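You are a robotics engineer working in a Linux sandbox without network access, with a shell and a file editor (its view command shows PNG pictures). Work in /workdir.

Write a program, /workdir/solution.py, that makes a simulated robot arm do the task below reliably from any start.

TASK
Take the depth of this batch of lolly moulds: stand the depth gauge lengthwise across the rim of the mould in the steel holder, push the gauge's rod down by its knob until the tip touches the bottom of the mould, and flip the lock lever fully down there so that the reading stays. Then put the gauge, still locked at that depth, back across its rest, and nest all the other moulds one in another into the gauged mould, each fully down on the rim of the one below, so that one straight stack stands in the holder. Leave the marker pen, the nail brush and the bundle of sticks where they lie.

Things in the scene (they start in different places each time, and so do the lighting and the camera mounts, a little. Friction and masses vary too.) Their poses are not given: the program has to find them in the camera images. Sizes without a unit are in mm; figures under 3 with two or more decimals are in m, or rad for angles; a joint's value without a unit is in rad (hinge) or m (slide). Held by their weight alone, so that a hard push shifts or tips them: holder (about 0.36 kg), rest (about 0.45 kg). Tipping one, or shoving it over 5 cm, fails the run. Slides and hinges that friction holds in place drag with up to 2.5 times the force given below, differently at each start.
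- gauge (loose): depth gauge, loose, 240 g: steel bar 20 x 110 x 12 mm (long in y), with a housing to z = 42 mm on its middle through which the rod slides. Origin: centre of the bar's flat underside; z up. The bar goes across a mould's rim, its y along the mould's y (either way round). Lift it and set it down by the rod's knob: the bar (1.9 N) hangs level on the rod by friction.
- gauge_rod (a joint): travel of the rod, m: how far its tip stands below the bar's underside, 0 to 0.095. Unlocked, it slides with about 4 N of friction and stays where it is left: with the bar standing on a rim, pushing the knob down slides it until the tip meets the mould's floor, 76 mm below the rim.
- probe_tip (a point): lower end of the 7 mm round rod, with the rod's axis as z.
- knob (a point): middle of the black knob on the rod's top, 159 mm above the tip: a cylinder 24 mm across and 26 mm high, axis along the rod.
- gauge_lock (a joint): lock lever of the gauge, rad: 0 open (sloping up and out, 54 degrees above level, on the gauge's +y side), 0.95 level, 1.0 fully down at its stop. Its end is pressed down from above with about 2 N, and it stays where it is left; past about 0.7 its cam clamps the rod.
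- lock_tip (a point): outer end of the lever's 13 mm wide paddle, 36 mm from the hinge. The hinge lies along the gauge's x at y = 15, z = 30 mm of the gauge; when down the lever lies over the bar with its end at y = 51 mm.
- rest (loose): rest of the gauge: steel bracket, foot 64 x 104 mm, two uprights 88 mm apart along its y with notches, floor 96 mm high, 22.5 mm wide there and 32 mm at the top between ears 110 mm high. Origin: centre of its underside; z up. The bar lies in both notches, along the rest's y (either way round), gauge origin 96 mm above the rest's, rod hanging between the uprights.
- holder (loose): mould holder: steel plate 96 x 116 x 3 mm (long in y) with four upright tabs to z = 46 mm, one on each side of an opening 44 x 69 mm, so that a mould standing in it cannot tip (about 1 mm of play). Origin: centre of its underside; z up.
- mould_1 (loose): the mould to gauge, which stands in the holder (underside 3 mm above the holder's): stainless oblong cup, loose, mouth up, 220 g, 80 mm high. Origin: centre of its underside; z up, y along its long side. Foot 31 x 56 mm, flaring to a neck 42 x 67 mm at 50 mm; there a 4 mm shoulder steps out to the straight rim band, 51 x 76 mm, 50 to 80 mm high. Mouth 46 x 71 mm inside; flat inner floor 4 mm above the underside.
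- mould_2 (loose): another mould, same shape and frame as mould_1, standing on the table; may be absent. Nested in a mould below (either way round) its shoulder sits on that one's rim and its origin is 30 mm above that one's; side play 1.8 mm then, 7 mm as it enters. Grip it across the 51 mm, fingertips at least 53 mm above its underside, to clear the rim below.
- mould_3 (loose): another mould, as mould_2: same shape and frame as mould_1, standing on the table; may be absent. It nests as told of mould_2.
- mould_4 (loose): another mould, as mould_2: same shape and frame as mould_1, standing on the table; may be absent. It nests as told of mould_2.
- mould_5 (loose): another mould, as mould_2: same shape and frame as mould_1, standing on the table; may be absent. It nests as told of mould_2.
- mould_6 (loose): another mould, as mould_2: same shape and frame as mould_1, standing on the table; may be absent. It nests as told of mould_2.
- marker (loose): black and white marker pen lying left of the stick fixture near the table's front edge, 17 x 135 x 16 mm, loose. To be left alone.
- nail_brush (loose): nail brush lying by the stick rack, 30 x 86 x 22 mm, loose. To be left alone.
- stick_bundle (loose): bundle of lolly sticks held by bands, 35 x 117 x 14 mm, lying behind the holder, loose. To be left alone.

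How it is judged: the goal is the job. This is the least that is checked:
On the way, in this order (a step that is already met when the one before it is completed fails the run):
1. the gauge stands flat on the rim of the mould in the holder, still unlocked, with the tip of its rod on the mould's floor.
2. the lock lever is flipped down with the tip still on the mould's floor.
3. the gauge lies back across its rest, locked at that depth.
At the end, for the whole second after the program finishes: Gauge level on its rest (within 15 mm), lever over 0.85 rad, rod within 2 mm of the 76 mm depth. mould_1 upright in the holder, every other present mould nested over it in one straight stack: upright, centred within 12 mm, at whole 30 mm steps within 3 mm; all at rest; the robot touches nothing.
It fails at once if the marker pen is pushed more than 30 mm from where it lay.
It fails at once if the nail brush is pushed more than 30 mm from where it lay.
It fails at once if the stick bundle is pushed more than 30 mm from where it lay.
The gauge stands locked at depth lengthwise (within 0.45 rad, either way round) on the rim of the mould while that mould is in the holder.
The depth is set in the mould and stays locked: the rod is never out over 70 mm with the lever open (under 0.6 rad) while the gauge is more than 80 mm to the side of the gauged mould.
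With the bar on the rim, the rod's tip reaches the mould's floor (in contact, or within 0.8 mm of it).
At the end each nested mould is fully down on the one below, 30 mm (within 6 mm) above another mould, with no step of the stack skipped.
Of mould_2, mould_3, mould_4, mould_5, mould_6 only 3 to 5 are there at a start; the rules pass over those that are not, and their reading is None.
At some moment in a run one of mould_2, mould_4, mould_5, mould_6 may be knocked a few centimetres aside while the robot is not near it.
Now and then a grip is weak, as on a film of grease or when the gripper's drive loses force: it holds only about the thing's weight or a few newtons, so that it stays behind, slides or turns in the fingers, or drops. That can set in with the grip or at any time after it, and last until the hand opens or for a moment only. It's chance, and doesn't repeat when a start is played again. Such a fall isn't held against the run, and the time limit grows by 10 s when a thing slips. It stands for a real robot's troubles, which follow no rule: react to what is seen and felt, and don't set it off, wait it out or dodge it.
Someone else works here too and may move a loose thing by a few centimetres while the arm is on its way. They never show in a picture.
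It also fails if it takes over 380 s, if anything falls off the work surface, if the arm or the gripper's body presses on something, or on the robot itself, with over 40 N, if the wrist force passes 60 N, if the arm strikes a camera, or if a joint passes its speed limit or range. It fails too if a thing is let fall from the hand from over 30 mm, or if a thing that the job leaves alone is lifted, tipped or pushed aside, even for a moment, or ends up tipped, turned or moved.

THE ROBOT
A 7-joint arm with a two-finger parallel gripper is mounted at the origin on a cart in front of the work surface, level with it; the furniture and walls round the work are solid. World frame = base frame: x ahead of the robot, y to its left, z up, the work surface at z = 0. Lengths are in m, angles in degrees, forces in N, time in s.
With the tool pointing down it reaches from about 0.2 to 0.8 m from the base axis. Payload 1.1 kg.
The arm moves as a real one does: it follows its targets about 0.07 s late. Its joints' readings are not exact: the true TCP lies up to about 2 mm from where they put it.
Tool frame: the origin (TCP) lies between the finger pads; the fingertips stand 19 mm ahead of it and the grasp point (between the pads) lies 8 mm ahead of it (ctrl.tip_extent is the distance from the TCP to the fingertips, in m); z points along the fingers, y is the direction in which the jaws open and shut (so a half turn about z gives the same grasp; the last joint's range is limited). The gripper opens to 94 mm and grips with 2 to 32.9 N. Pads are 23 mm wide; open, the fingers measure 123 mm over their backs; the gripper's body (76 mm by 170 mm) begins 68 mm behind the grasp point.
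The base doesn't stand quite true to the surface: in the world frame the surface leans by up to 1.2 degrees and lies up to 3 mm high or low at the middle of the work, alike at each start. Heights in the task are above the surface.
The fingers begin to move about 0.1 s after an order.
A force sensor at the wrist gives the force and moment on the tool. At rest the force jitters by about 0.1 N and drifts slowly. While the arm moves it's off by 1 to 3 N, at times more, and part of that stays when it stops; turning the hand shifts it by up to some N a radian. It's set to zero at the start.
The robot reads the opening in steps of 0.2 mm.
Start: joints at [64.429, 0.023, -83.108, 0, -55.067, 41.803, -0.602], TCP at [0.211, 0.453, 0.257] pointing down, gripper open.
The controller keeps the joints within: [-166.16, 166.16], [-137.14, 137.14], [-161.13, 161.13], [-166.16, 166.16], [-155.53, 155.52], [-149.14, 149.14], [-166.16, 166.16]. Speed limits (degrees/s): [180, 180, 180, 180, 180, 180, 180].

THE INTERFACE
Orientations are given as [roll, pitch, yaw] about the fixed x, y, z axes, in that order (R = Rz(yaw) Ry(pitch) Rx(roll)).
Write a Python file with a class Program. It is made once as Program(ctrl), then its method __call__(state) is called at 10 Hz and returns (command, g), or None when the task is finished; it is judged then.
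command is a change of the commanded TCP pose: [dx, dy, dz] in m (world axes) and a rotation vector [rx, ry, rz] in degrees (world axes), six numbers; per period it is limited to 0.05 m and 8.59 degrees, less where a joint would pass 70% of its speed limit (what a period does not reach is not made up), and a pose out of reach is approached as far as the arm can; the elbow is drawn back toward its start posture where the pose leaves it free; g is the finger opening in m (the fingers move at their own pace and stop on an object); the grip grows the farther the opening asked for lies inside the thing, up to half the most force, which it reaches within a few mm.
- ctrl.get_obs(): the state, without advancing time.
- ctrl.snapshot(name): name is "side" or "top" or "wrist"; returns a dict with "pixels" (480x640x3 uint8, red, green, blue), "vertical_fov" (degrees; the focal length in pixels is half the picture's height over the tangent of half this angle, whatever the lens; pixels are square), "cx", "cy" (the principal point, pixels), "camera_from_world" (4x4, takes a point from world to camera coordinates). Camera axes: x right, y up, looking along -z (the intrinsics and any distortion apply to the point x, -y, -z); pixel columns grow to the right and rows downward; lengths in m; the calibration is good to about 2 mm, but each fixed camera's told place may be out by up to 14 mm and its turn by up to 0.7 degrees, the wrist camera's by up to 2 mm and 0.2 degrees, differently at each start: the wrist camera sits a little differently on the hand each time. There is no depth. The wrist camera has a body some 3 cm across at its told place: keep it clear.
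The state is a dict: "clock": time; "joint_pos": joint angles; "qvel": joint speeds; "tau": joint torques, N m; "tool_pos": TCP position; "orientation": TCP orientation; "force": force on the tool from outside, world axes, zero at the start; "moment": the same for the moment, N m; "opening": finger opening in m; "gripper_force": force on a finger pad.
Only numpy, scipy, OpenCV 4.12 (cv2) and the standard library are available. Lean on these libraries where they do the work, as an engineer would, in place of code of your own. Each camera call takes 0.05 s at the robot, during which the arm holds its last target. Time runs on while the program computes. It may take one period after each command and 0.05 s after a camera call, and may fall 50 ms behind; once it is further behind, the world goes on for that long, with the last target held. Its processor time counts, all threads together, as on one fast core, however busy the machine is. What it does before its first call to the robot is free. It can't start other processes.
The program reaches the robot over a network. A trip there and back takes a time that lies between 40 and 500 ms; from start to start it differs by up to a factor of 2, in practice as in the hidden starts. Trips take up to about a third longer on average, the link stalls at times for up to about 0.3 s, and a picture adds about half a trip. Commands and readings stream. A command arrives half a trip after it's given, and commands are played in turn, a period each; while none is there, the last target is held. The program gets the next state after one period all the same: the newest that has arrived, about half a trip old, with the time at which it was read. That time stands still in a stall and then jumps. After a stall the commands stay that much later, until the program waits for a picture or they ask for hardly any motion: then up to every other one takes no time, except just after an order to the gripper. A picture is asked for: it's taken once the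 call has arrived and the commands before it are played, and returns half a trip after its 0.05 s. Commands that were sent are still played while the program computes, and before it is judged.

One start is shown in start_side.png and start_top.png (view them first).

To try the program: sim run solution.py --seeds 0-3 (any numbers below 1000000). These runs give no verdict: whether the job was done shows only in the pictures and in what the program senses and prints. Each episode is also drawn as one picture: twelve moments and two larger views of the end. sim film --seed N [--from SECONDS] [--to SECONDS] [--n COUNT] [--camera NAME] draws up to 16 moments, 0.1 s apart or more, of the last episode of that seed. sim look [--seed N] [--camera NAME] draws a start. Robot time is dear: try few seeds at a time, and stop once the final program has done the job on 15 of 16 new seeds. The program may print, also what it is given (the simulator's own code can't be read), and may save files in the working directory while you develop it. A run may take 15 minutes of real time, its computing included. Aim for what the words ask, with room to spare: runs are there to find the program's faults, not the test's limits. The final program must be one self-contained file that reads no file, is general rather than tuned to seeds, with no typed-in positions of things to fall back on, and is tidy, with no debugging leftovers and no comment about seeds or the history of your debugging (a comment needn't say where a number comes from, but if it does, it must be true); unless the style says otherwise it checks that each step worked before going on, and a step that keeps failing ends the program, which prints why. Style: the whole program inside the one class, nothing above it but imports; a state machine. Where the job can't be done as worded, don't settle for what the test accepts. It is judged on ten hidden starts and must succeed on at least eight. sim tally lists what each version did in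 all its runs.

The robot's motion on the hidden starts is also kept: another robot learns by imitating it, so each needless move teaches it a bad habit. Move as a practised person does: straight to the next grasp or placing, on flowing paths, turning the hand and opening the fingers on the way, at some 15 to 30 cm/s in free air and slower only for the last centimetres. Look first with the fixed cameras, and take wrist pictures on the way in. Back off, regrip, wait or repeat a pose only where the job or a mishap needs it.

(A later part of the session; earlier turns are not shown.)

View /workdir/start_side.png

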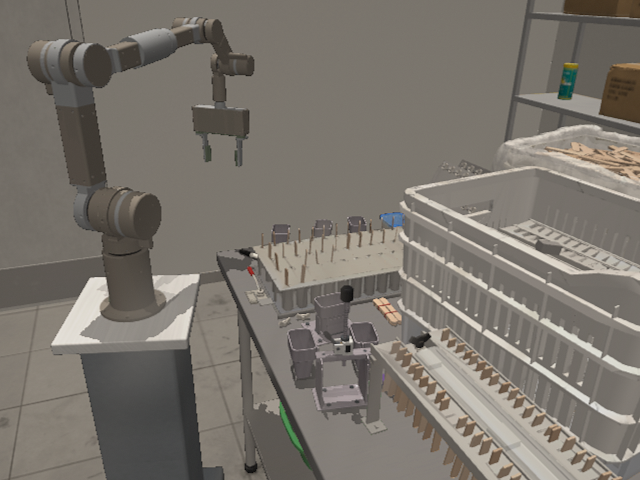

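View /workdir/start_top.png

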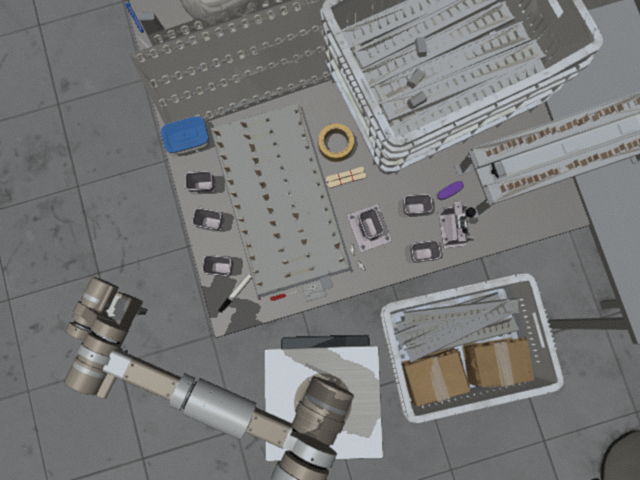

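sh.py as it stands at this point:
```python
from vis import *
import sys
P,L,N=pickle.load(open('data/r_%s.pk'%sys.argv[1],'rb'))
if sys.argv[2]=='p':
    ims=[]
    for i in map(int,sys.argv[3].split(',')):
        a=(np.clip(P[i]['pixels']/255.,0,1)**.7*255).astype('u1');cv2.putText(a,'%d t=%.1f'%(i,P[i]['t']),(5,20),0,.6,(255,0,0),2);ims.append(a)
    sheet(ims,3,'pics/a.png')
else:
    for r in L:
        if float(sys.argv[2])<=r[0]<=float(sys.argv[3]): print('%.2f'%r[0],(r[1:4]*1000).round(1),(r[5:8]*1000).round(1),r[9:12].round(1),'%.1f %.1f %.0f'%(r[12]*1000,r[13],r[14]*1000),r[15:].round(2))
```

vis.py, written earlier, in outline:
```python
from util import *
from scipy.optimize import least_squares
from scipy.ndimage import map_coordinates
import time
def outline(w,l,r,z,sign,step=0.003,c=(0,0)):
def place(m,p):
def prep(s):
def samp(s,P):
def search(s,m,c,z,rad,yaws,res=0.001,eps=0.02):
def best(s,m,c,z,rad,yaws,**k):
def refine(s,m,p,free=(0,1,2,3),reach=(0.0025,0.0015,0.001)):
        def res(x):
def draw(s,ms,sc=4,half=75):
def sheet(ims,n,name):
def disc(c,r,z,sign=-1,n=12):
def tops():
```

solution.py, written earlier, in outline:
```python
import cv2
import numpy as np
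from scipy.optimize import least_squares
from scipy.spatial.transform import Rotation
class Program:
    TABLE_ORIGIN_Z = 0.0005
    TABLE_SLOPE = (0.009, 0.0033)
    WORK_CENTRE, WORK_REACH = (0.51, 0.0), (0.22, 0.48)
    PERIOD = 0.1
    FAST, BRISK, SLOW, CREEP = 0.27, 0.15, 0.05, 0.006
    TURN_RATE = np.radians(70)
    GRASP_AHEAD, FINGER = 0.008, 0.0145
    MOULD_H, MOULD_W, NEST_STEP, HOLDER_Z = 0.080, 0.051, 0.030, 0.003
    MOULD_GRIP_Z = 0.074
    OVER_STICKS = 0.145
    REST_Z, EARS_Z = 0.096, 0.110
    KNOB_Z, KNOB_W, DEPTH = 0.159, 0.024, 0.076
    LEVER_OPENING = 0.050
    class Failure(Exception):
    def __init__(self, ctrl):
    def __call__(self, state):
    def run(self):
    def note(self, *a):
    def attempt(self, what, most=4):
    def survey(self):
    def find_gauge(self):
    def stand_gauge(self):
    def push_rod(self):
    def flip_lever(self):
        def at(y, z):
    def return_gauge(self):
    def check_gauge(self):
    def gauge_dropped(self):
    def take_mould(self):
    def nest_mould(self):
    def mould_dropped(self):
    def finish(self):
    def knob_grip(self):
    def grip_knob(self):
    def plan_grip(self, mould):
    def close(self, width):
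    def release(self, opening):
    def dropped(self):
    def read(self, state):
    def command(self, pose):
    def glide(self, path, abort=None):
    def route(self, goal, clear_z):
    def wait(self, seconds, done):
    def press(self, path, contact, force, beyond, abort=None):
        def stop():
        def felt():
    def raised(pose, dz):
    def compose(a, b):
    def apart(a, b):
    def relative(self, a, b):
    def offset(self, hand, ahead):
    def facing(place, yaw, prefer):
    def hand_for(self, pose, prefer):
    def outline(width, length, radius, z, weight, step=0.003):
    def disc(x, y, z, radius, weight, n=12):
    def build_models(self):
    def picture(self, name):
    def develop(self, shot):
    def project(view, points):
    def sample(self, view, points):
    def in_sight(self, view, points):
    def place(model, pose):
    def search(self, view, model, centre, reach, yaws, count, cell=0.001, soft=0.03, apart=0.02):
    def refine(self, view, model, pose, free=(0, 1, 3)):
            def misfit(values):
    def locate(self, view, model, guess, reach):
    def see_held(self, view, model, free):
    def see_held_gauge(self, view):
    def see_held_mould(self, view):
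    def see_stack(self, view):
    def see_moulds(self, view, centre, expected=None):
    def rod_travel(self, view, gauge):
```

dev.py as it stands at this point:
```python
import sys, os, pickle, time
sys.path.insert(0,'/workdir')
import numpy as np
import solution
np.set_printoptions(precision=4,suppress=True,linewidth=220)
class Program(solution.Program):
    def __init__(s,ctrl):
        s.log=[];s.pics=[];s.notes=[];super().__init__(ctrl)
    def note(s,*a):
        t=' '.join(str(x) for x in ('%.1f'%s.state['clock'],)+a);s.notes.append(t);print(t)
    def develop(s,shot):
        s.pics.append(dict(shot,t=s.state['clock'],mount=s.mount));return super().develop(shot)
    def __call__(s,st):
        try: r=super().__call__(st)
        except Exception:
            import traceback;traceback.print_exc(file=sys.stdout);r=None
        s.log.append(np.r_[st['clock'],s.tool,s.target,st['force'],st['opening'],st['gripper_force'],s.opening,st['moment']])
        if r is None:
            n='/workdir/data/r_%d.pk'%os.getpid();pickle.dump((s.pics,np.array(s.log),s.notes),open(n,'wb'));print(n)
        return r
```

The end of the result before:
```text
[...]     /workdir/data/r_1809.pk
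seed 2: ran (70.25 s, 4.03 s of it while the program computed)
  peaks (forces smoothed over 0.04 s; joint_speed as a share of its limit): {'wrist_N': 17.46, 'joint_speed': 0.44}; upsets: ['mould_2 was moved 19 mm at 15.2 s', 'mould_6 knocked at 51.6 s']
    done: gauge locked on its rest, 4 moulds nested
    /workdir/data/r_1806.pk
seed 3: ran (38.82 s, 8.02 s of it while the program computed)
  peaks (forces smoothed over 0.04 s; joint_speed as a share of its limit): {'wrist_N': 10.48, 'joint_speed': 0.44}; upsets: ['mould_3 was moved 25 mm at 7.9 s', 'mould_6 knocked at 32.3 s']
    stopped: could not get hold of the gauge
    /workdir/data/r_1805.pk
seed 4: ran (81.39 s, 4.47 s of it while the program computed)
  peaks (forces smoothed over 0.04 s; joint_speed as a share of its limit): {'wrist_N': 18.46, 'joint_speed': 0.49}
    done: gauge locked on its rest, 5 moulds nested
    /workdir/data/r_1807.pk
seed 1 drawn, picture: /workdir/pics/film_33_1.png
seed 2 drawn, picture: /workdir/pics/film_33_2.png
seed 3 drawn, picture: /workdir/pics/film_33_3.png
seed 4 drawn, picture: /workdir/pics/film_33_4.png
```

```bash
cd /workdir; sed -n '/^seed 3: ran/,/^seed 4: ran/p' o.txt | grep -v merit | cut -c1-170;  python3 sh.py 1805 p 1,2,3,4,5,6; python3 sh.py 1809 65.3 67.5; python3 sh.py 1809 11 14.2;  sed -n '/^seed 4: ran/,$p' o.txt | grep -E "held|press|travel|lever|dropped"
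```

View /workdir/pics/a.png

```text
seed 3: ran (38.82 s, 8.02 s of it while the program computed)
  peaks (forces smoothed over 0.04 s; joint_speed as a share of its limit): {'wrist_N': 10.48, 'joint_speed': 0.44}; upsets: ['mould_3 was moved 25 mm at 7.9 s', 'mould_6
  printed:
    0.0 survey
    0.8 0.39585 [ 0.48   -0.17    0.003   1.4399] [ 0.446 -0.404  0.096  1.309] [[ 0.63    0.322   0.      0.1309]
     [ 0.386   0.258   0.      2.8798]
     [ 0.53   -0.3     0.      3.0107]
     [ 0.508   0.306   0.      0.1309]]
    0.8 find_gauge
    7.0 locate 0.51 fit 0.42 [ 0.4098 -0.3844  0.096   1.2882] d [-36.2  19.6   0.  -20.8]
    7.0 travel 0.06876091447450691 0.42675468
    9.3 close [ 0.411  -0.3844  0.1939 -1.8534] [ 0.4098 -0.3844  0.1922 -1.8533] 0.012672 4.939877492724918
    9.5 find_gauge
    10.7 locate 0.39 fit 0.30 [ 0.4006 -0.373   0.096   1.2233] d [ -9.2  11.4   0.  -65. ]
    10.7 locate 0.48 fit 0.40 [ 0.4318 -0.3615  0.096   1.7903] d [ 22.   22.9   0.  502.1]
    10.7 travel 0.04573635517092391 0.28051418
    13.0 close [ 0.432  -0.3611  0.2158 -1.3514] [ 0.4318 -0.3615  0.2153 -1.3513] 0.01584 0.0
    13.2 find_gauge
    14.4 locate 0.46 fit 0.42 [ 0.4015 -0.3739  0.096   1.4559] d [ -30.4  -12.4    0.  -334.4]
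    14.4 travel 0.09242471067985696 0.38701195
    16.4 close [ 0.4014 -0.3742  0.1698 -1.6862] [ 0.4015 -0.3739  0.1686 -1.6857] 0.01584 0.48263443750329316
    16.6 find_gauge
    17.7 locate 0.40 fit 0.44 [ 0.4181 -0.3824  0.096   1.4661] d [16.6 -8.5  0.  10.1]
    17.7 locate 0.44 fit 0.34 [ 0.3666 -0.4034  0.096   0.1312] d [  -34.9   -29.5     0.  -1324.8]
    18.5 find_gauge
    21.6 locate 0.37 fit 0.28 [ 0.449  -0.379   0.096   1.1646] d [  47.5   -5.1    0.  -291.3]
    21.6 locate 0.36 fit 0.35 [ 0.3471 -0.4209  0.096   0.1921] d [  -54.3   -47.      0.  -1263.9]
    22.5 find_gauge
    26.4 locate 0.18 fit 0.00 [ 0.54   -0.167   0.083   1.4399] d [60.  3.  0.  0.]
    26.4 locate 0.19 fit 0.00 [ 0.526  -0.113   0.083   2.2427] d [ 46.   57.    0.  802.9]
    27.2 find_gauge
    31.1 locate 0.38 fit 0.33 [ 0.4499 -0.3763  0.096   1.2288] d [  48.4   -2.4    0.  -227.2]
    31.1 locate 0.36 fit 0.33 [ 0.4489 -0.3772  0.096   1.1941] d [  47.5   -3.3    0.  -261.8]
    31.9 find_gauge
    35.8 locate 0.17 fit 0.00 [ 0.457  -0.111   0.083   1.3003] d [ -23.    59.     0.  -139.6]
    35.8 locate 0.16 fit 0.00 [ 0.456  -0.111   0.083   1.3352] d [ -24.    59.     0.  -104.7]
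    36.6 find_gauge
    stopped: could not get hold of the gauge
    /workdir/data/r_1805.pk
seed 4: ran (81.39 s, 4.47 s of it while the program computed)
65.39 [622.6 338.   74.9] [622.4 337.5  74. ] [ 0.5  0.5 -0.1] 72.1 0.0 39 [0.   0.   0.01]
65.49 [622.7 338.   74.9] [622.4 337.5  74. ] [0.4 0.7 0.1] 63.8 0.0 39 [-0.01  0.    0.  ]
65.59 [622.9 338.1  75. ] [622.4 337.5  77.3] [0.7 0.7 1. ] 51.1 16.3 39 [-0.04 -0.02  0.01]
65.69 [622.9 338.1  75. ] [622.4 337.5  87.3] [0.5 0.6 0.9] 51.1 16.3 39 [-0.04 -0.01  0.  ]
65.79 [623.1 338.2  74.9] [622.4 337.5 104. ] [1.  0.7 0.5] 50.9 7.2 39 [-0.02  0.02 -0.01]
65.89 [623.  338.2  74.9] [622.4 337.5 124. ] [ 0.1  0.4 -0. ] 50.9 5.4 39 [-0.01 -0.02  0.  ]
65.99 [622.5 337.9  75. ] [622.4 337.5 144. ] [1.5 0.1 0.1] 50.9 5.4 39 [ 0.1  -0.31 -0.01]
66.08 [619.2 336.1  78.7] [622.4 337.5 164. ] [ 0.3  0.  -1.1] 51.1 5.4 39 [-0.01 -0.17  0.  ]
66.19 [619.5 336.3  98.6] [622.4 337.5 184. ] [-0.1  0.5 -1.4] 48.1 0.0 39 [-0.01  0.01  0.  ]
66.29 [621.9 337.5 124. ] [621.9 336.1 193.1] [-0.6  1.6  0.4] 40.2 0.0 39 [ 0.   -0.02  0.  ]
66.39 [622.9 338.  147.3] [621.7 335.5 196.8] [1.3 0.6 1. ] 39.2 0.0 39 [-0.01  0.    0.01]
66.49 [622.8 337.9 167.9] [621.7 332.9 194.5] [ 0.9 -0.7  0.6] 39.0 0.0 72 [-0.    0.01  0.  ]
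66.59 [623.1 338.1 186.7] [621.7 327.1 187.8] [0.6 0.7 1.9] 39.0 0.0 72 [-0.01 -0.02  0.  ]
66.69 [622.5 337.7 196.2] [621.7 320.9 178.9] [0.1 0.1 0.8] 39.0 0.0 72 [-0.    0.01  0.01]
66.79 [621.5 337.2 198.2] [621.7 317.4 172.2] [ 0.   1.  -0.4] 39.0 0.0 72 [-0.01  0.01 -0.01]
66.89 [621.6 337.  198.4] [621.7 316.9 170. ] [0.6 0.5 0.7] 47.3 0.0 72 [ 0.05  0.02 -0.01]
66.99 [620.9 316.7 170.3] [621.5 317.9 167.7] [0.6 0.4 0.4] 65.5 0.0 72 [0.01 0.01 0.01]
11.07 [ 492.8 -164.4  280.8] [ 488.5 -149.5  248.3] [-0.4  0.6 -1.1] 23.2 16.4 12 [-0.03 -0.    0.02]
11.18 [ 490.7 -156.1  277.8] [ 488.5 -149.5  238.3] [-0.1  0.7 -1.4] 23.2 16.4 12 [0.04 0.02 0.02]
11.27 [ 489.3 -150.5  271.3] [ 488.5 -149.5  230.7] [ 0.9  1.  -1.9] 23.2 16.4 12 [ 0.05 -0.01  0.01]
11.38 [ 487.1 -148.1  259.3] [ 488.5 -149.5  225. ] [ 0.9  1.3 -2.1] 23.2 16.4 12 [0.01 0.   0.01]
11.47 [ 486.8 -148.2  248.5] [ 488.5 -149.5  220. ] [ 0.9  0.2 -3.5] 23.2 16.4 12 [-0.01  0.01  0.01]
11.57 [ 487.6 -148.6  240. ] [ 488.5 -149.5  215. ] [ 0.2  0.6 -2.8] 23.2 16.4 12 [-0.01 -0.01  0.01]
11.68 [ 488.1 -148.7  233.5] [ 488.5 -149.5  210. ] [-0.  -0.1 -3. ] 23.2 16.4 12 [-0.01  0.    0.01]
11.78 [ 488.5 -148.9  227.2] [ 488.5 -149.5  205. ] [ 0.5  0.8 -2.7] 23.2 16.4 12 [-0.   -0.    0.01]
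11.88 [ 489.3 -149.2  222.2] [ 488.5 -149.5  200. ] [0.1 0.9 5.4] 23.2 16.4 12 [0.06 0.13 0.01]
11.97 [ 489.7 -149.3  217.9] [ 488.5 -149.5  195. ] [ 0.6 -0.3  5.7] 23.2 16.4 12 [0.06 0.22 0.01]
12.07 [ 489.6 -149.4  212.6] [ 488.5 -149.5  190. ] [1.  1.3 4.5] 23.2 16.4 12 [0.06 0.19 0.03]
12.18 [ 489.7 -149.4  207.5] [ 488.5 -149.5  185. ] [0.1 1.3 5.3] 23.2 16.4 12 [0.08 0.17 0.01]
12.28 [ 489.7 -149.4  202.5] [ 488.5 -149.5  180.5] [0.4 1.5 5.1] 23.2 16.4 12 [0.09 0.17 0.01]
12.38 [ 489.7 -149.5  197.5] [ 488.5 -149.5  176.8] [0.2 0.6 5.1] 23.2 16.4 12 [0.1  0.15 0.01]
12.47 [ 489.8 -149.5  192.5] [ 488.5 -149.5  173.9] [-0.   1.2  5.5] 23.2 16.4 12 [0.12 0.14 0.02]
12.57 [ 489.8 -149.6  187.6] [ 488.5 -149.5  171.6] [0.6 1.6 5.9] 23.2 16.4 12 [0.13 0.13 0.01]
12.68 [ 489.7 -149.6  183.1] [ 488.5 -149.5  169.9] [0.4 1.8 6.4] 23.2 16.4 12 [0.14 0.09 0.01]
12.78 [ 489.8 -149.6  179.5] [ 488.5 -149.5  169. ] [0.1 1.2 5.7] 23.2 16.4 12 [0.16 0.08 0.01]
12.88 [ 489.8 -149.6  176.6] [ 488.5 -149.5  168.8] [0.8 1.5 5. ] 23.2 16.4 12 [0.18 0.09 0.01]
12.97 [ 489.8 -149.6  174.4] [ 488.5 -149.5  168.8] [1.  1.5 5.5] 23.2 16.4 12 [0.18 0.09 0.02]
13.07 [ 489.9 -149.7  173. ] [ 488.5 -149.5  168.8] [0.6 1.8 8.3] 23.2 16.4 12 [0.2  0.05 0.02]
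13.18 [ 490.3 -149.8  172.9] [ 488.5 -149.5  168.8] [0.6 1.9 8.7] 23.2 16.4 12 [0.25 0.1  0.02]
13.28 [ 490.4 -149.9  172.9] [ 488.5 -149.5  168.8] [0.3 1.7 9.1] 23.2 16.5 12 [0.25 0.16 0.03]
13.38 [ 490.4 -149.9  172.9] [ 488.5 -149.5  168.8] [0.3 1.8 9.1] 23.2 16.5 12 [0.25 0.15 0.02]
13.47 [ 490.4 -149.9  172.9] [ 488.5 -149.5  168.8] [0.3 1.7 9.1] 23.2 16.5 12 [0.25 0.15 0.02]
13.57 [ 490.4 -149.9  172.9] [ 488.5 -149.5  168.2] [0.3 1.8 9.1] 23.2 16.5 12 [0.25 0.16 0.03]
13.68 [ 490.4 -149.9  172.9] [ 488.5 -149.5  167.6] [0.3 1.7 9.1] 23.2 16.5 12 [0.24 0.15 0.01]
13.78 [ 490.4 -149.9  172.9] [ 488.5 -149.5  167. ] [0.4 1.8 9. ] 23.2 16.5 12 [0.25 0.15 0.02]
13.88 [ 490.4 -149.9  172.9] [ 488.5 -149.5  166.4] [0.4 1.6 9.2] 23.2 16.5 12 [0.26 0.15 0.02]
13.97 [ 490.7 -149.9  172.8] [ 488.5 -149.5  165.8] [ 0.4  2.1 11.3] 23.2 16.5 12 [0.31 0.17 0.03]
14.07 [ 491.  -150.   172.7] [ 488.5 -149.5  165.8] [-0.   2.2 13.4] 23.2 16.5 50 [0.32 0.26 0.05]
14.17 [ 491.2 -150.1  172.6] [ 488.5 -149.5  165.8] [-0.3  2.1 15.1] 23.2 16.5 50 [0.33 0.29 0.04]
    6.9 travel 0.03481334797759974 0.76676685
    10.6 held 0.69 fit 0.64 [ 0.5  0.2 -4.   6.7] tilt 0.0
    14.2 press [ 0.5002 -0.1501  0.1734 -1.3009] tgt 0.1665 exp 0.1729 [-1.2569  1.2459 13.9656]
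    14.8 travel 0.07591839826233582 0.77187985
    14.8 lever -1 -0.1 [4.545  4.4014]
    14.8 flip_lever
    16.4 press [ 0.5031 -0.1477  0.1326 -1.3009] tgt 0.1300 exp 0.1330 [-2.411  -1.5432  9.3473]
    17.6 travel 0.07550906677979753 0.7992798
    17.6 lever 1 0.9999999999999997 [3.8633 4.4086]
    21.1 held 0.57 fit 0.54 [ 1.5 -0.8 -4.  -0.3] tilt 0.0
    23.0 press [ 0.4826 -0.3924  0.1857 -1.7773] tgt 0.1831 exp 0.1861 [-0.0958  0.5974  4.4343]
    24.3 travel 0.07532370448187997 0.6147746
    24.3 lever 1 1.0249999999999997 [3.8912 4.7266]
    29.9 held 0.59 fit 0.82 [ 0.5 -0.5 -2.5 -4.3] tilt -0.2
    33.4 press [ 0.5061 -0.1489  0.1079 -2.8683] tgt 0.1048 exp 0.1104 [-0.879   1.5306  3.837 ]
    40.4 held 0.58 fit 0.75 [ 0.5 -0.2 -2.5 -3.6] tilt -0.1
    43.9 press [ 0.5072 -0.1496  0.1378 -2.8673] tgt 0.1348 exp 0.1404 [-0.4102  0.8461  2.8816]
    51.5 held 0.45 fit 0.67 [ 0.4 -0.4 -2.8 -1.9] tilt -0.3
    54.9 press [ 0.508  -0.1484  0.1682 -2.8638] tgt 0.1652 exp 0.1708 [-1.1732  0.8145  3.7002]
    62.5 held 0.46 fit 0.69 [ 1.7 -0.7 -3.  -2.4] tilt 1.0
    66.0 press [ 0.5095 -0.1473  0.1978 -2.8601] tgt 0.1941 exp 0.2009 [-2.0476  1.4659  7.2206]
    74.0 held 0.48 fit 0.67 [ 0.9 -0.4 -3.2 -2.1] tilt -0.3
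    77.6 press [ 0.5108 -0.1459  0.2283 -2.8592] tgt 0.2244 exp 0.2312 [-1.4824  1.2214  5.7436]
```

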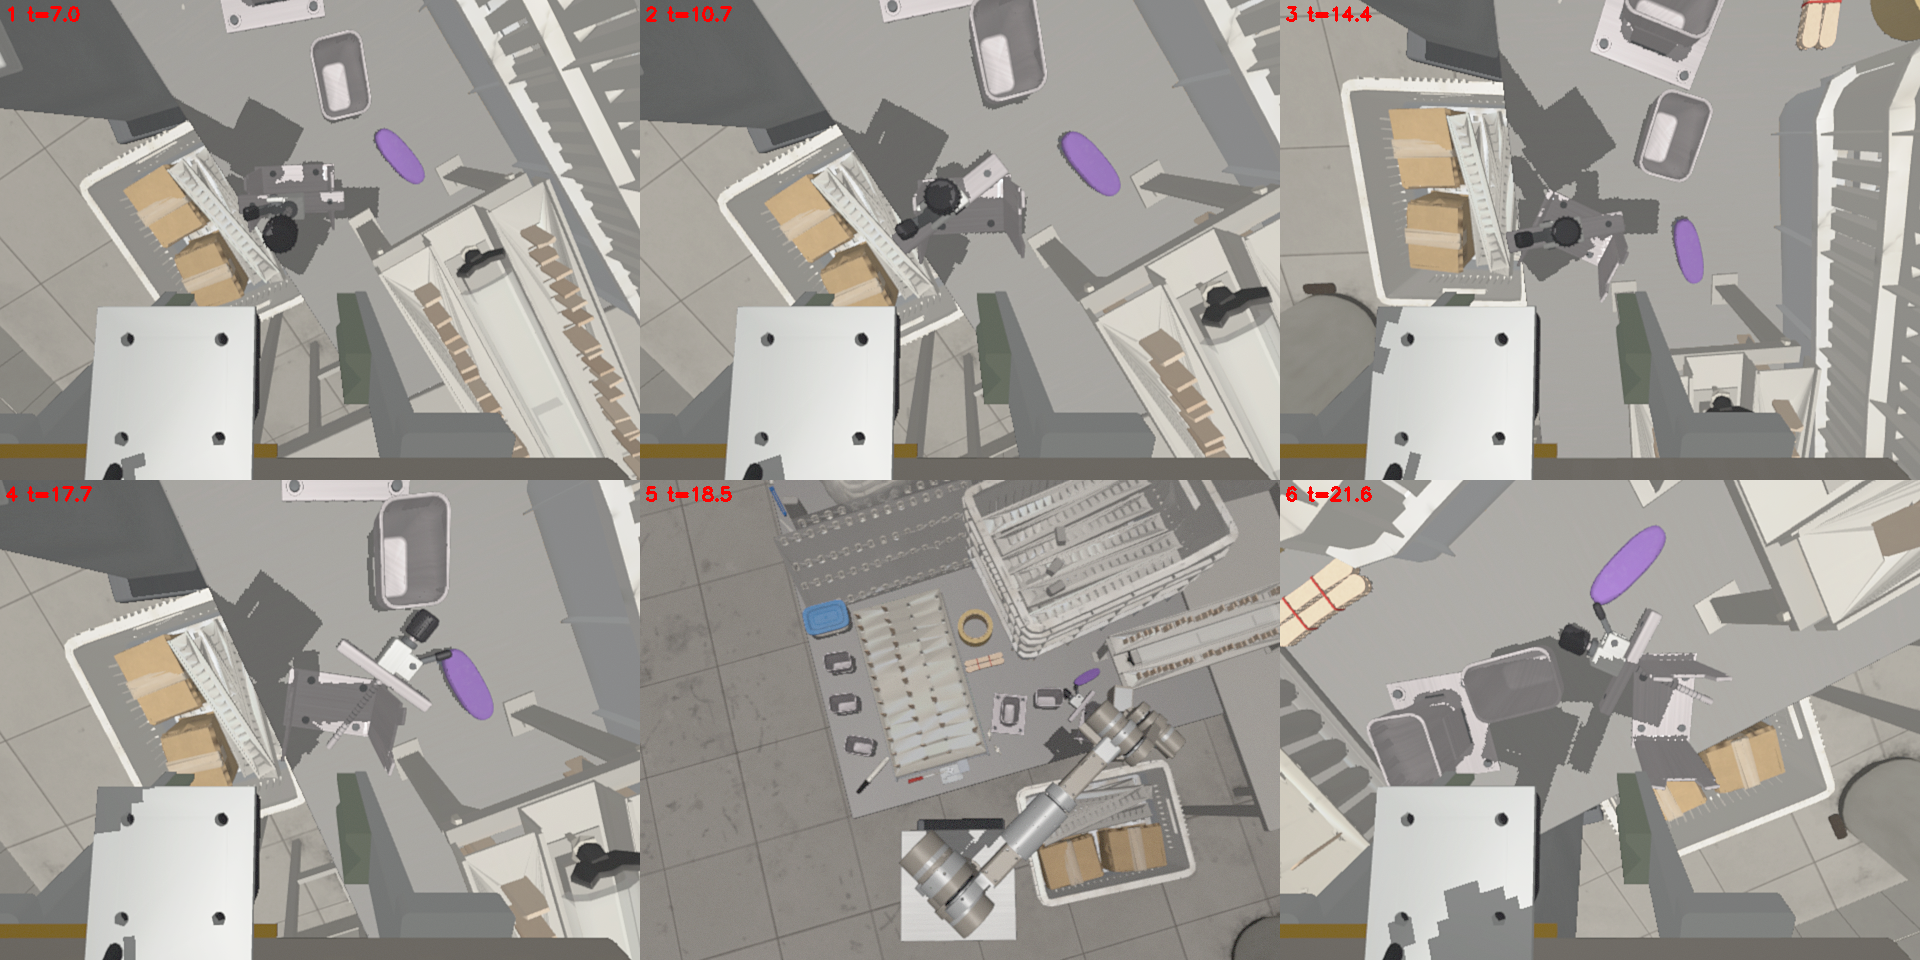

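```bash
cd /workdir; cat > t9.py <<'E'
from vis import *
import solution
p=solution.Program(None)
pics=[]
for n in (1688,1809,1806,1805,1807):
    P,L,N=pickle.load(open('data/r_%d.pk'%n,'rb'));pics.append((n,P[1],P[2]))
for f in sorted(glob.glob('data/w_*')):
    P,L=pickle.load(open(f,'rb'));pics.append((f,[s for s in P if s['tag']=='g90'][0],None))
p.mount=pics[0][1]['mount']
both=np.vstack([p.bar_model,p.rest_model*[1,1,1,1,1,.7]-[0,0,.096,0,0,0]])
for n,s,s2 in pics:
    v=p.develop(s)
    for soft in (.03,.012):
      for nm,m in (('bar',p.bar_model),('both',both)):
        o=[]
        for sc,q in p.search(v,m,(.45,-.39,.096),.06,np.radians(np.arange(66,115,4)),3,soft=soft,apart=.008):
            f,q=p.refine(v,p.bar_model,q);N=[];p.note=lambda *a:N.append(a);t=p.rod_travel(v,q);p.lever(v,q)
            o.append('[%.3f %.3f %.2f|%.2f %.2f k%.2f t%.3f L%.1f]'%(q[0],q[1],q[3],sc,f,N[0][2],t,N[1][3].min()))
        print(n,soft,nm,*o)
    if s2 and n!=1805:
      v=p.develop(s2)
      print('   rim',[[round(a,2) for a,b in p.search(v,p.rim_model,(.49,-.15,.003),.06,np.radians(np.arange(66,115,st)),2,soft=soft)] for soft,st in ((.03,4),(.012,4),(.012,2))])
E
python3 t9.py; sed -n '/^seed 4: ran/,$p' o.txt | grep -E "level"
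```

```text
1688 0.03 bar [0.463 -0.395 1.34|0.57 0.76 k0.81 t0.025 L3.4] [0.426 -0.391 1.34|0.40 0.36 k0.40 t-0.007 L4.2] [0.462 -0.408 1.66|0.40 0.47 k0.24 t0.058 L4.0]
1688 0.03 both [0.463 -0.395 1.34|0.42 0.75 k0.81 t0.025 L3.4] [0.461 -0.382 1.38|0.29 0.29 k0.40 t0.035 L4.4] [0.427 -0.391 1.44|0.28 0.44 k0.39 t0.040 L4.3]
1688 0.012 bar [0.463 -0.395 1.34|0.58 0.76 k0.81 t0.025 L3.4] [0.423 -0.391 1.44|0.45 0.35 k0.32 t0.000 L4.3] [0.437 -0.407 1.78|0.44 0.38 k0.11 t0.032 L4.3]
1688 0.012 both [0.463 -0.395 1.34|0.47 0.75 k0.81 t0.025 L3.4] [0.461 -0.382 1.38|0.34 0.29 k0.40 t0.035 L4.4] [0.427 -0.391 1.44|0.32 0.44 k0.39 t0.040 L4.3]
   rim [[0.49, 0.31], [0.48, 0.34], [0.51, 0.34]]
1809 0.03 bar [0.460 -0.388 1.79|0.78 0.80 k0.84 t0.025 L4.0] [0.460 -0.374 1.43|0.40 0.38 k0.57 t-0.010 L4.5] [0.429 -0.401 1.30|0.40 0.33 k0.38 t0.093 L3.8]
1809 0.03 both [0.460 -0.388 1.79|0.59 0.80 k0.84 t0.025 L4.0] [0.427 -0.400 2.00|0.25 0.28 k0.31 t0.089 L4.4] [0.461 -0.403 1.43|0.25 0.30 k0.74 t0.063 L4.0]
1809 0.012 bar [0.460 -0.388 1.79|0.81 0.80 k0.84 t0.025 L4.0] [0.402 -0.410 1.92|0.44 0.29 k0.39 t-0.009 L4.4] [0.460 -0.374 1.43|0.44 0.35 k0.57 t-0.010 L4.5]
1809 0.012 both [0.460 -0.388 1.79|0.62 0.80 k0.84 t0.025 L4.0] [0.428 -0.372 1.75|0.28 0.39 k0.23 t0.022 L4.8] [0.463 -0.363 1.15|0.28 0.39 k0.23 t0.050 L4.6]
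   rim [[0.35, 0.28], [0.38, 0.33], [0.38, 0.34]]
1806 0.03 bar [0.447 -0.396 1.34|0.67 0.68 k0.89 t0.015 L3.6] [0.445 -0.408 1.63|0.44 0.36 k0.21 t0.083 L4.4] [0.411 -0.394 1.37|0.43 0.46 k0.43 t0.071 L4.4]
1806 0.03 both [0.446 -0.396 1.34|0.53 0.69 k0.89 t0.016 L3.6] [0.390 -0.427 1.97|0.31 0.35 k0.39 t0.088 L3.6] [0.446 -0.415 1.80|0.30 0.39 k0.16 t0.093 L3.7]
1806 0.012 bar [0.447 -0.396 1.34|0.70 0.68 k0.89 t0.015 L3.6] [0.411 -0.394 1.37|0.48 0.46 k0.43 t0.071 L4.4] [0.445 -0.408 1.63|0.46 0.36 k0.21 t0.083 L4.4]
1806 0.012 both [0.446 -0.396 1.34|0.55 0.69 k0.89 t0.016 L3.6] [0.390 -0.427 1.97|0.36 0.35 k0.39 t0.088 L3.6] [0.446 -0.415 1.80|0.33 0.39 k0.16 t0.093 L3.7]
   rim [[0.58, 0.29], [0.57, 0.35], [0.57, 0.37]]
1805 0.03 bar [0.446 -0.392 1.36|0.49 0.61 k0.75 t0.028 L3.6] [0.410 -0.384 1.29|0.49 0.41 k0.43 t0.079 L3.7] [0.397 -0.353 1.45|0.45 0.46 k0.26 t-0.010 L4.4]
1805 0.03 both [0.446 -0.391 1.36|0.47 0.61 k0.75 t0.027 L3.6] [0.475 -0.369 1.33|0.28 0.24 k0.23 t0.051 L4.4] [0.408 -0.384 1.38|0.26 0.39 k0.50 t-0.010 L3.9]
1805 0.012 bar [0.410 -0.384 1.29|0.56 0.41 k0.43 t0.079 L3.7] [0.446 -0.392 1.36|0.53 0.61 k0.75 t0.028 L3.6] [0.397 -0.353 1.45|0.50 0.46 k0.26 t-0.010 L4.4]
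1805 0.012 both [0.446 -0.391 1.36|0.50 0.61 k0.75 t0.027 L3.6] [0.475 -0.369 1.33|0.31 0.24 k0.23 t0.051 L4.4] [0.408 -0.384 1.38|0.31 0.39 k0.50 t-0.010 L3.9]
1807 0.03 bar [0.483 -0.392 1.34|0.61 0.69 k0.77 t0.035 L3.9] [0.484 -0.372 1.80|0.41 0.39 k0.58 t0.011 L4.0] [0.509 -0.353 1.57|0.37 0.31 k0.23 t0.002 L4.7]
1807 0.03 both [0.483 -0.392 1.34|0.45 0.69 k0.77 t0.035 L3.9] [0.501 -0.401 1.43|0.27 0.29 k0.09 t0.078 L4.3] [0.486 -0.423 1.49|0.27 0.33 k0.11 t0.012 L4.4]
1807 0.012 bar [0.483 -0.392 1.34|0.64 0.69 k0.77 t0.035 L3.9] [0.484 -0.372 1.80|0.44 0.39 k0.58 t0.011 L4.0] [0.482 -0.401 1.56|0.41 0.40 k0.72 t0.068 L4.5]
1807 0.012 both [0.483 -0.392 1.34|0.47 0.69 k0.77 t0.035 L3.9] [0.502 -0.399 1.46|0.30 0.23 k0.24 t0.093 L4.3] [0.486 -0.423 1.49|0.28 0.33 k0.11 t0.012 L4.4]
   rim [[0.54, 0.33], [0.56, 0.36], [0.56, 0.37]]
data/w_1067.pk 0.03 bar [0.447 -0.396 1.34|0.77 0.72 k0.92 t0.015 L3.6] [0.446 -0.412 1.71|0.41 0.35 k0.67 t0.052 L4.3] [0.448 -0.383 1.68|0.41 0.49 k0.42 t0.050 L3.8]
data/w_1067.pk 0.03 both [0.447 -0.396 1.34|0.57 0.74 k0.92 t0.015 L3.6] [0.419 -0.393 1.55|0.26 0.26 k0.41 t0.094 L4.5] [0.395 -0.345 1.33|0.26 0.41 k0.33 t-0.010 L4.2]
data/w_1067.pk 0.012 bar [0.447 -0.396 1.34|0.80 0.72 k0.92 t0.015 L3.6] [0.448 -0.383 1.68|0.46 0.49 k0.42 t0.050 L3.8] [0.396 -0.347 1.37|0.44 0.34 k0.36 t-0.010 L4.2]
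data/w_1067.pk 0.012 both [0.447 -0.396 1.34|0.60 0.74 k0.92 t0.015 L3.6] [0.395 -0.345 1.33|0.30 0.41 k0.33 t-0.010 L4.2] [0.419 -0.391 1.58|0.30 0.25 k0.44 t0.088 L4.5]
data/w_1068.pk 0.03 bar [0.464 -0.396 1.34|0.74 0.75 k0.78 t0.024 L3.5] [0.410 -0.355 1.64|0.40 0.41 k0.17 t0.094 L4.5] [0.467 -0.388 1.14|0.39 0.44 k0.55 t0.006 L4.5]
data/w_1068.pk 0.03 both [0.464 -0.396 1.34|0.46 0.75 k0.78 t0.024 L3.4] [0.415 -0.393 1.68|0.31 0.41 k0.08 t0.019 L4.1] [0.392 -0.377 1.60|0.25 0.38 k0.28 t0.013 L4.3]
data/w_1068.pk 0.012 bar [0.464 -0.396 1.34|0.77 0.75 k0.78 t0.024 L3.5] [0.410 -0.355 1.64|0.44 0.41 k0.17 t0.094 L4.5] [0.429 -0.393 1.30|0.43 0.46 k0.42 t0.094 L4.3]
data/w_1068.pk 0.012 both [0.464 -0.396 1.34|0.50 0.78 k0.78 t0.024 L3.4] [0.415 -0.393 1.68|0.35 0.41 k0.08 t0.019 L4.1] [0.427 -0.387 1.35|0.30 0.31 k0.28 t0.077 L4.3]
data/w_1069.pk 0.03 bar [0.447 -0.392 1.36|0.56 0.65 k0.84 t0.029 L3.6] [0.412 -0.390 1.31|0.44 0.44 k0.32 t0.094 L4.2] [0.429 -0.441 1.14|0.37 0.41 k0.19 t0.083 L4.4]
data/w_1069.pk 0.03 both [0.447 -0.392 1.36|0.49 0.65 k0.84 t0.029 L3.6] [0.395 -0.449 1.16|0.24 0.42 k0.37 t0.027 L4.4] [0.442 -0.421 1.72|0.24 0.40 k0.13 t0.016 L4.9]
data/w_1069.pk 0.012 bar [0.447 -0.392 1.36|0.61 0.65 k0.84 t0.029 L3.6] [0.412 -0.390 1.31|0.51 0.44 k0.32 t0.094 L4.2] [0.393 -0.345 1.41|0.44 0.38 k0.31 t-0.009 L4.5]
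data/w_1069.pk 0.012 both [0.447 -0.392 1.36|0.52 0.65 k0.84 t0.029 L3.6] [0.416 -0.384 1.65|0.27 0.34 k0.33 t0.075 L4.3] [0.428 -0.443 1.20|0.27 0.33 k0.20 t0.087 L4.3]
data/w_1071.pk 0.03 bar [0.460 -0.388 1.79|0.73 0.80 k0.82 t0.025 L3.9] [0.463 -0.396 2.00|0.39 0.40 k0.30 t0.045 L4.7] [0.428 -0.401 1.85|0.38 0.34 k0.33 t0.093 L4.5]
data/w_1071.pk 0.03 both [0.460 -0.388 1.79|0.56 0.81 k0.81 t0.025 L3.9] [0.462 -0.363 1.15|0.27 0.35 k0.37 t0.035 L4.5] [0.394 -0.392 1.46|0.24 0.28 k0.17 t0.070 L4.0]
data/w_1071.pk 0.012 bar [0.460 -0.388 1.79|0.75 0.81 k0.81 t0.025 L3.9] [0.428 -0.401 1.85|0.44 0.34 k0.33 t0.093 L4.5] [0.463 -0.396 2.00|0.43 0.40 k0.30 t0.045 L4.7]
data/w_1071.pk 0.012 both [0.460 -0.388 1.79|0.57 0.81 k0.81 t0.025 L3.9] [0.462 -0.364 1.17|0.29 0.26 k0.37 t0.038 L4.5] [0.394 -0.392 1.45|0.28 0.30 k0.18 t0.071 L4.0]
    10.6 level -0.0006123463374632194
    29.9 level -0.0017544310682315431
    40.4 level -0.001362231259573271
    51.5 level -0.0016415991485853737
    62.5 level -0.001751566069211563
    74.0 level -0.0018318679842024288
    79.1 level -0.0027222755229484308
```

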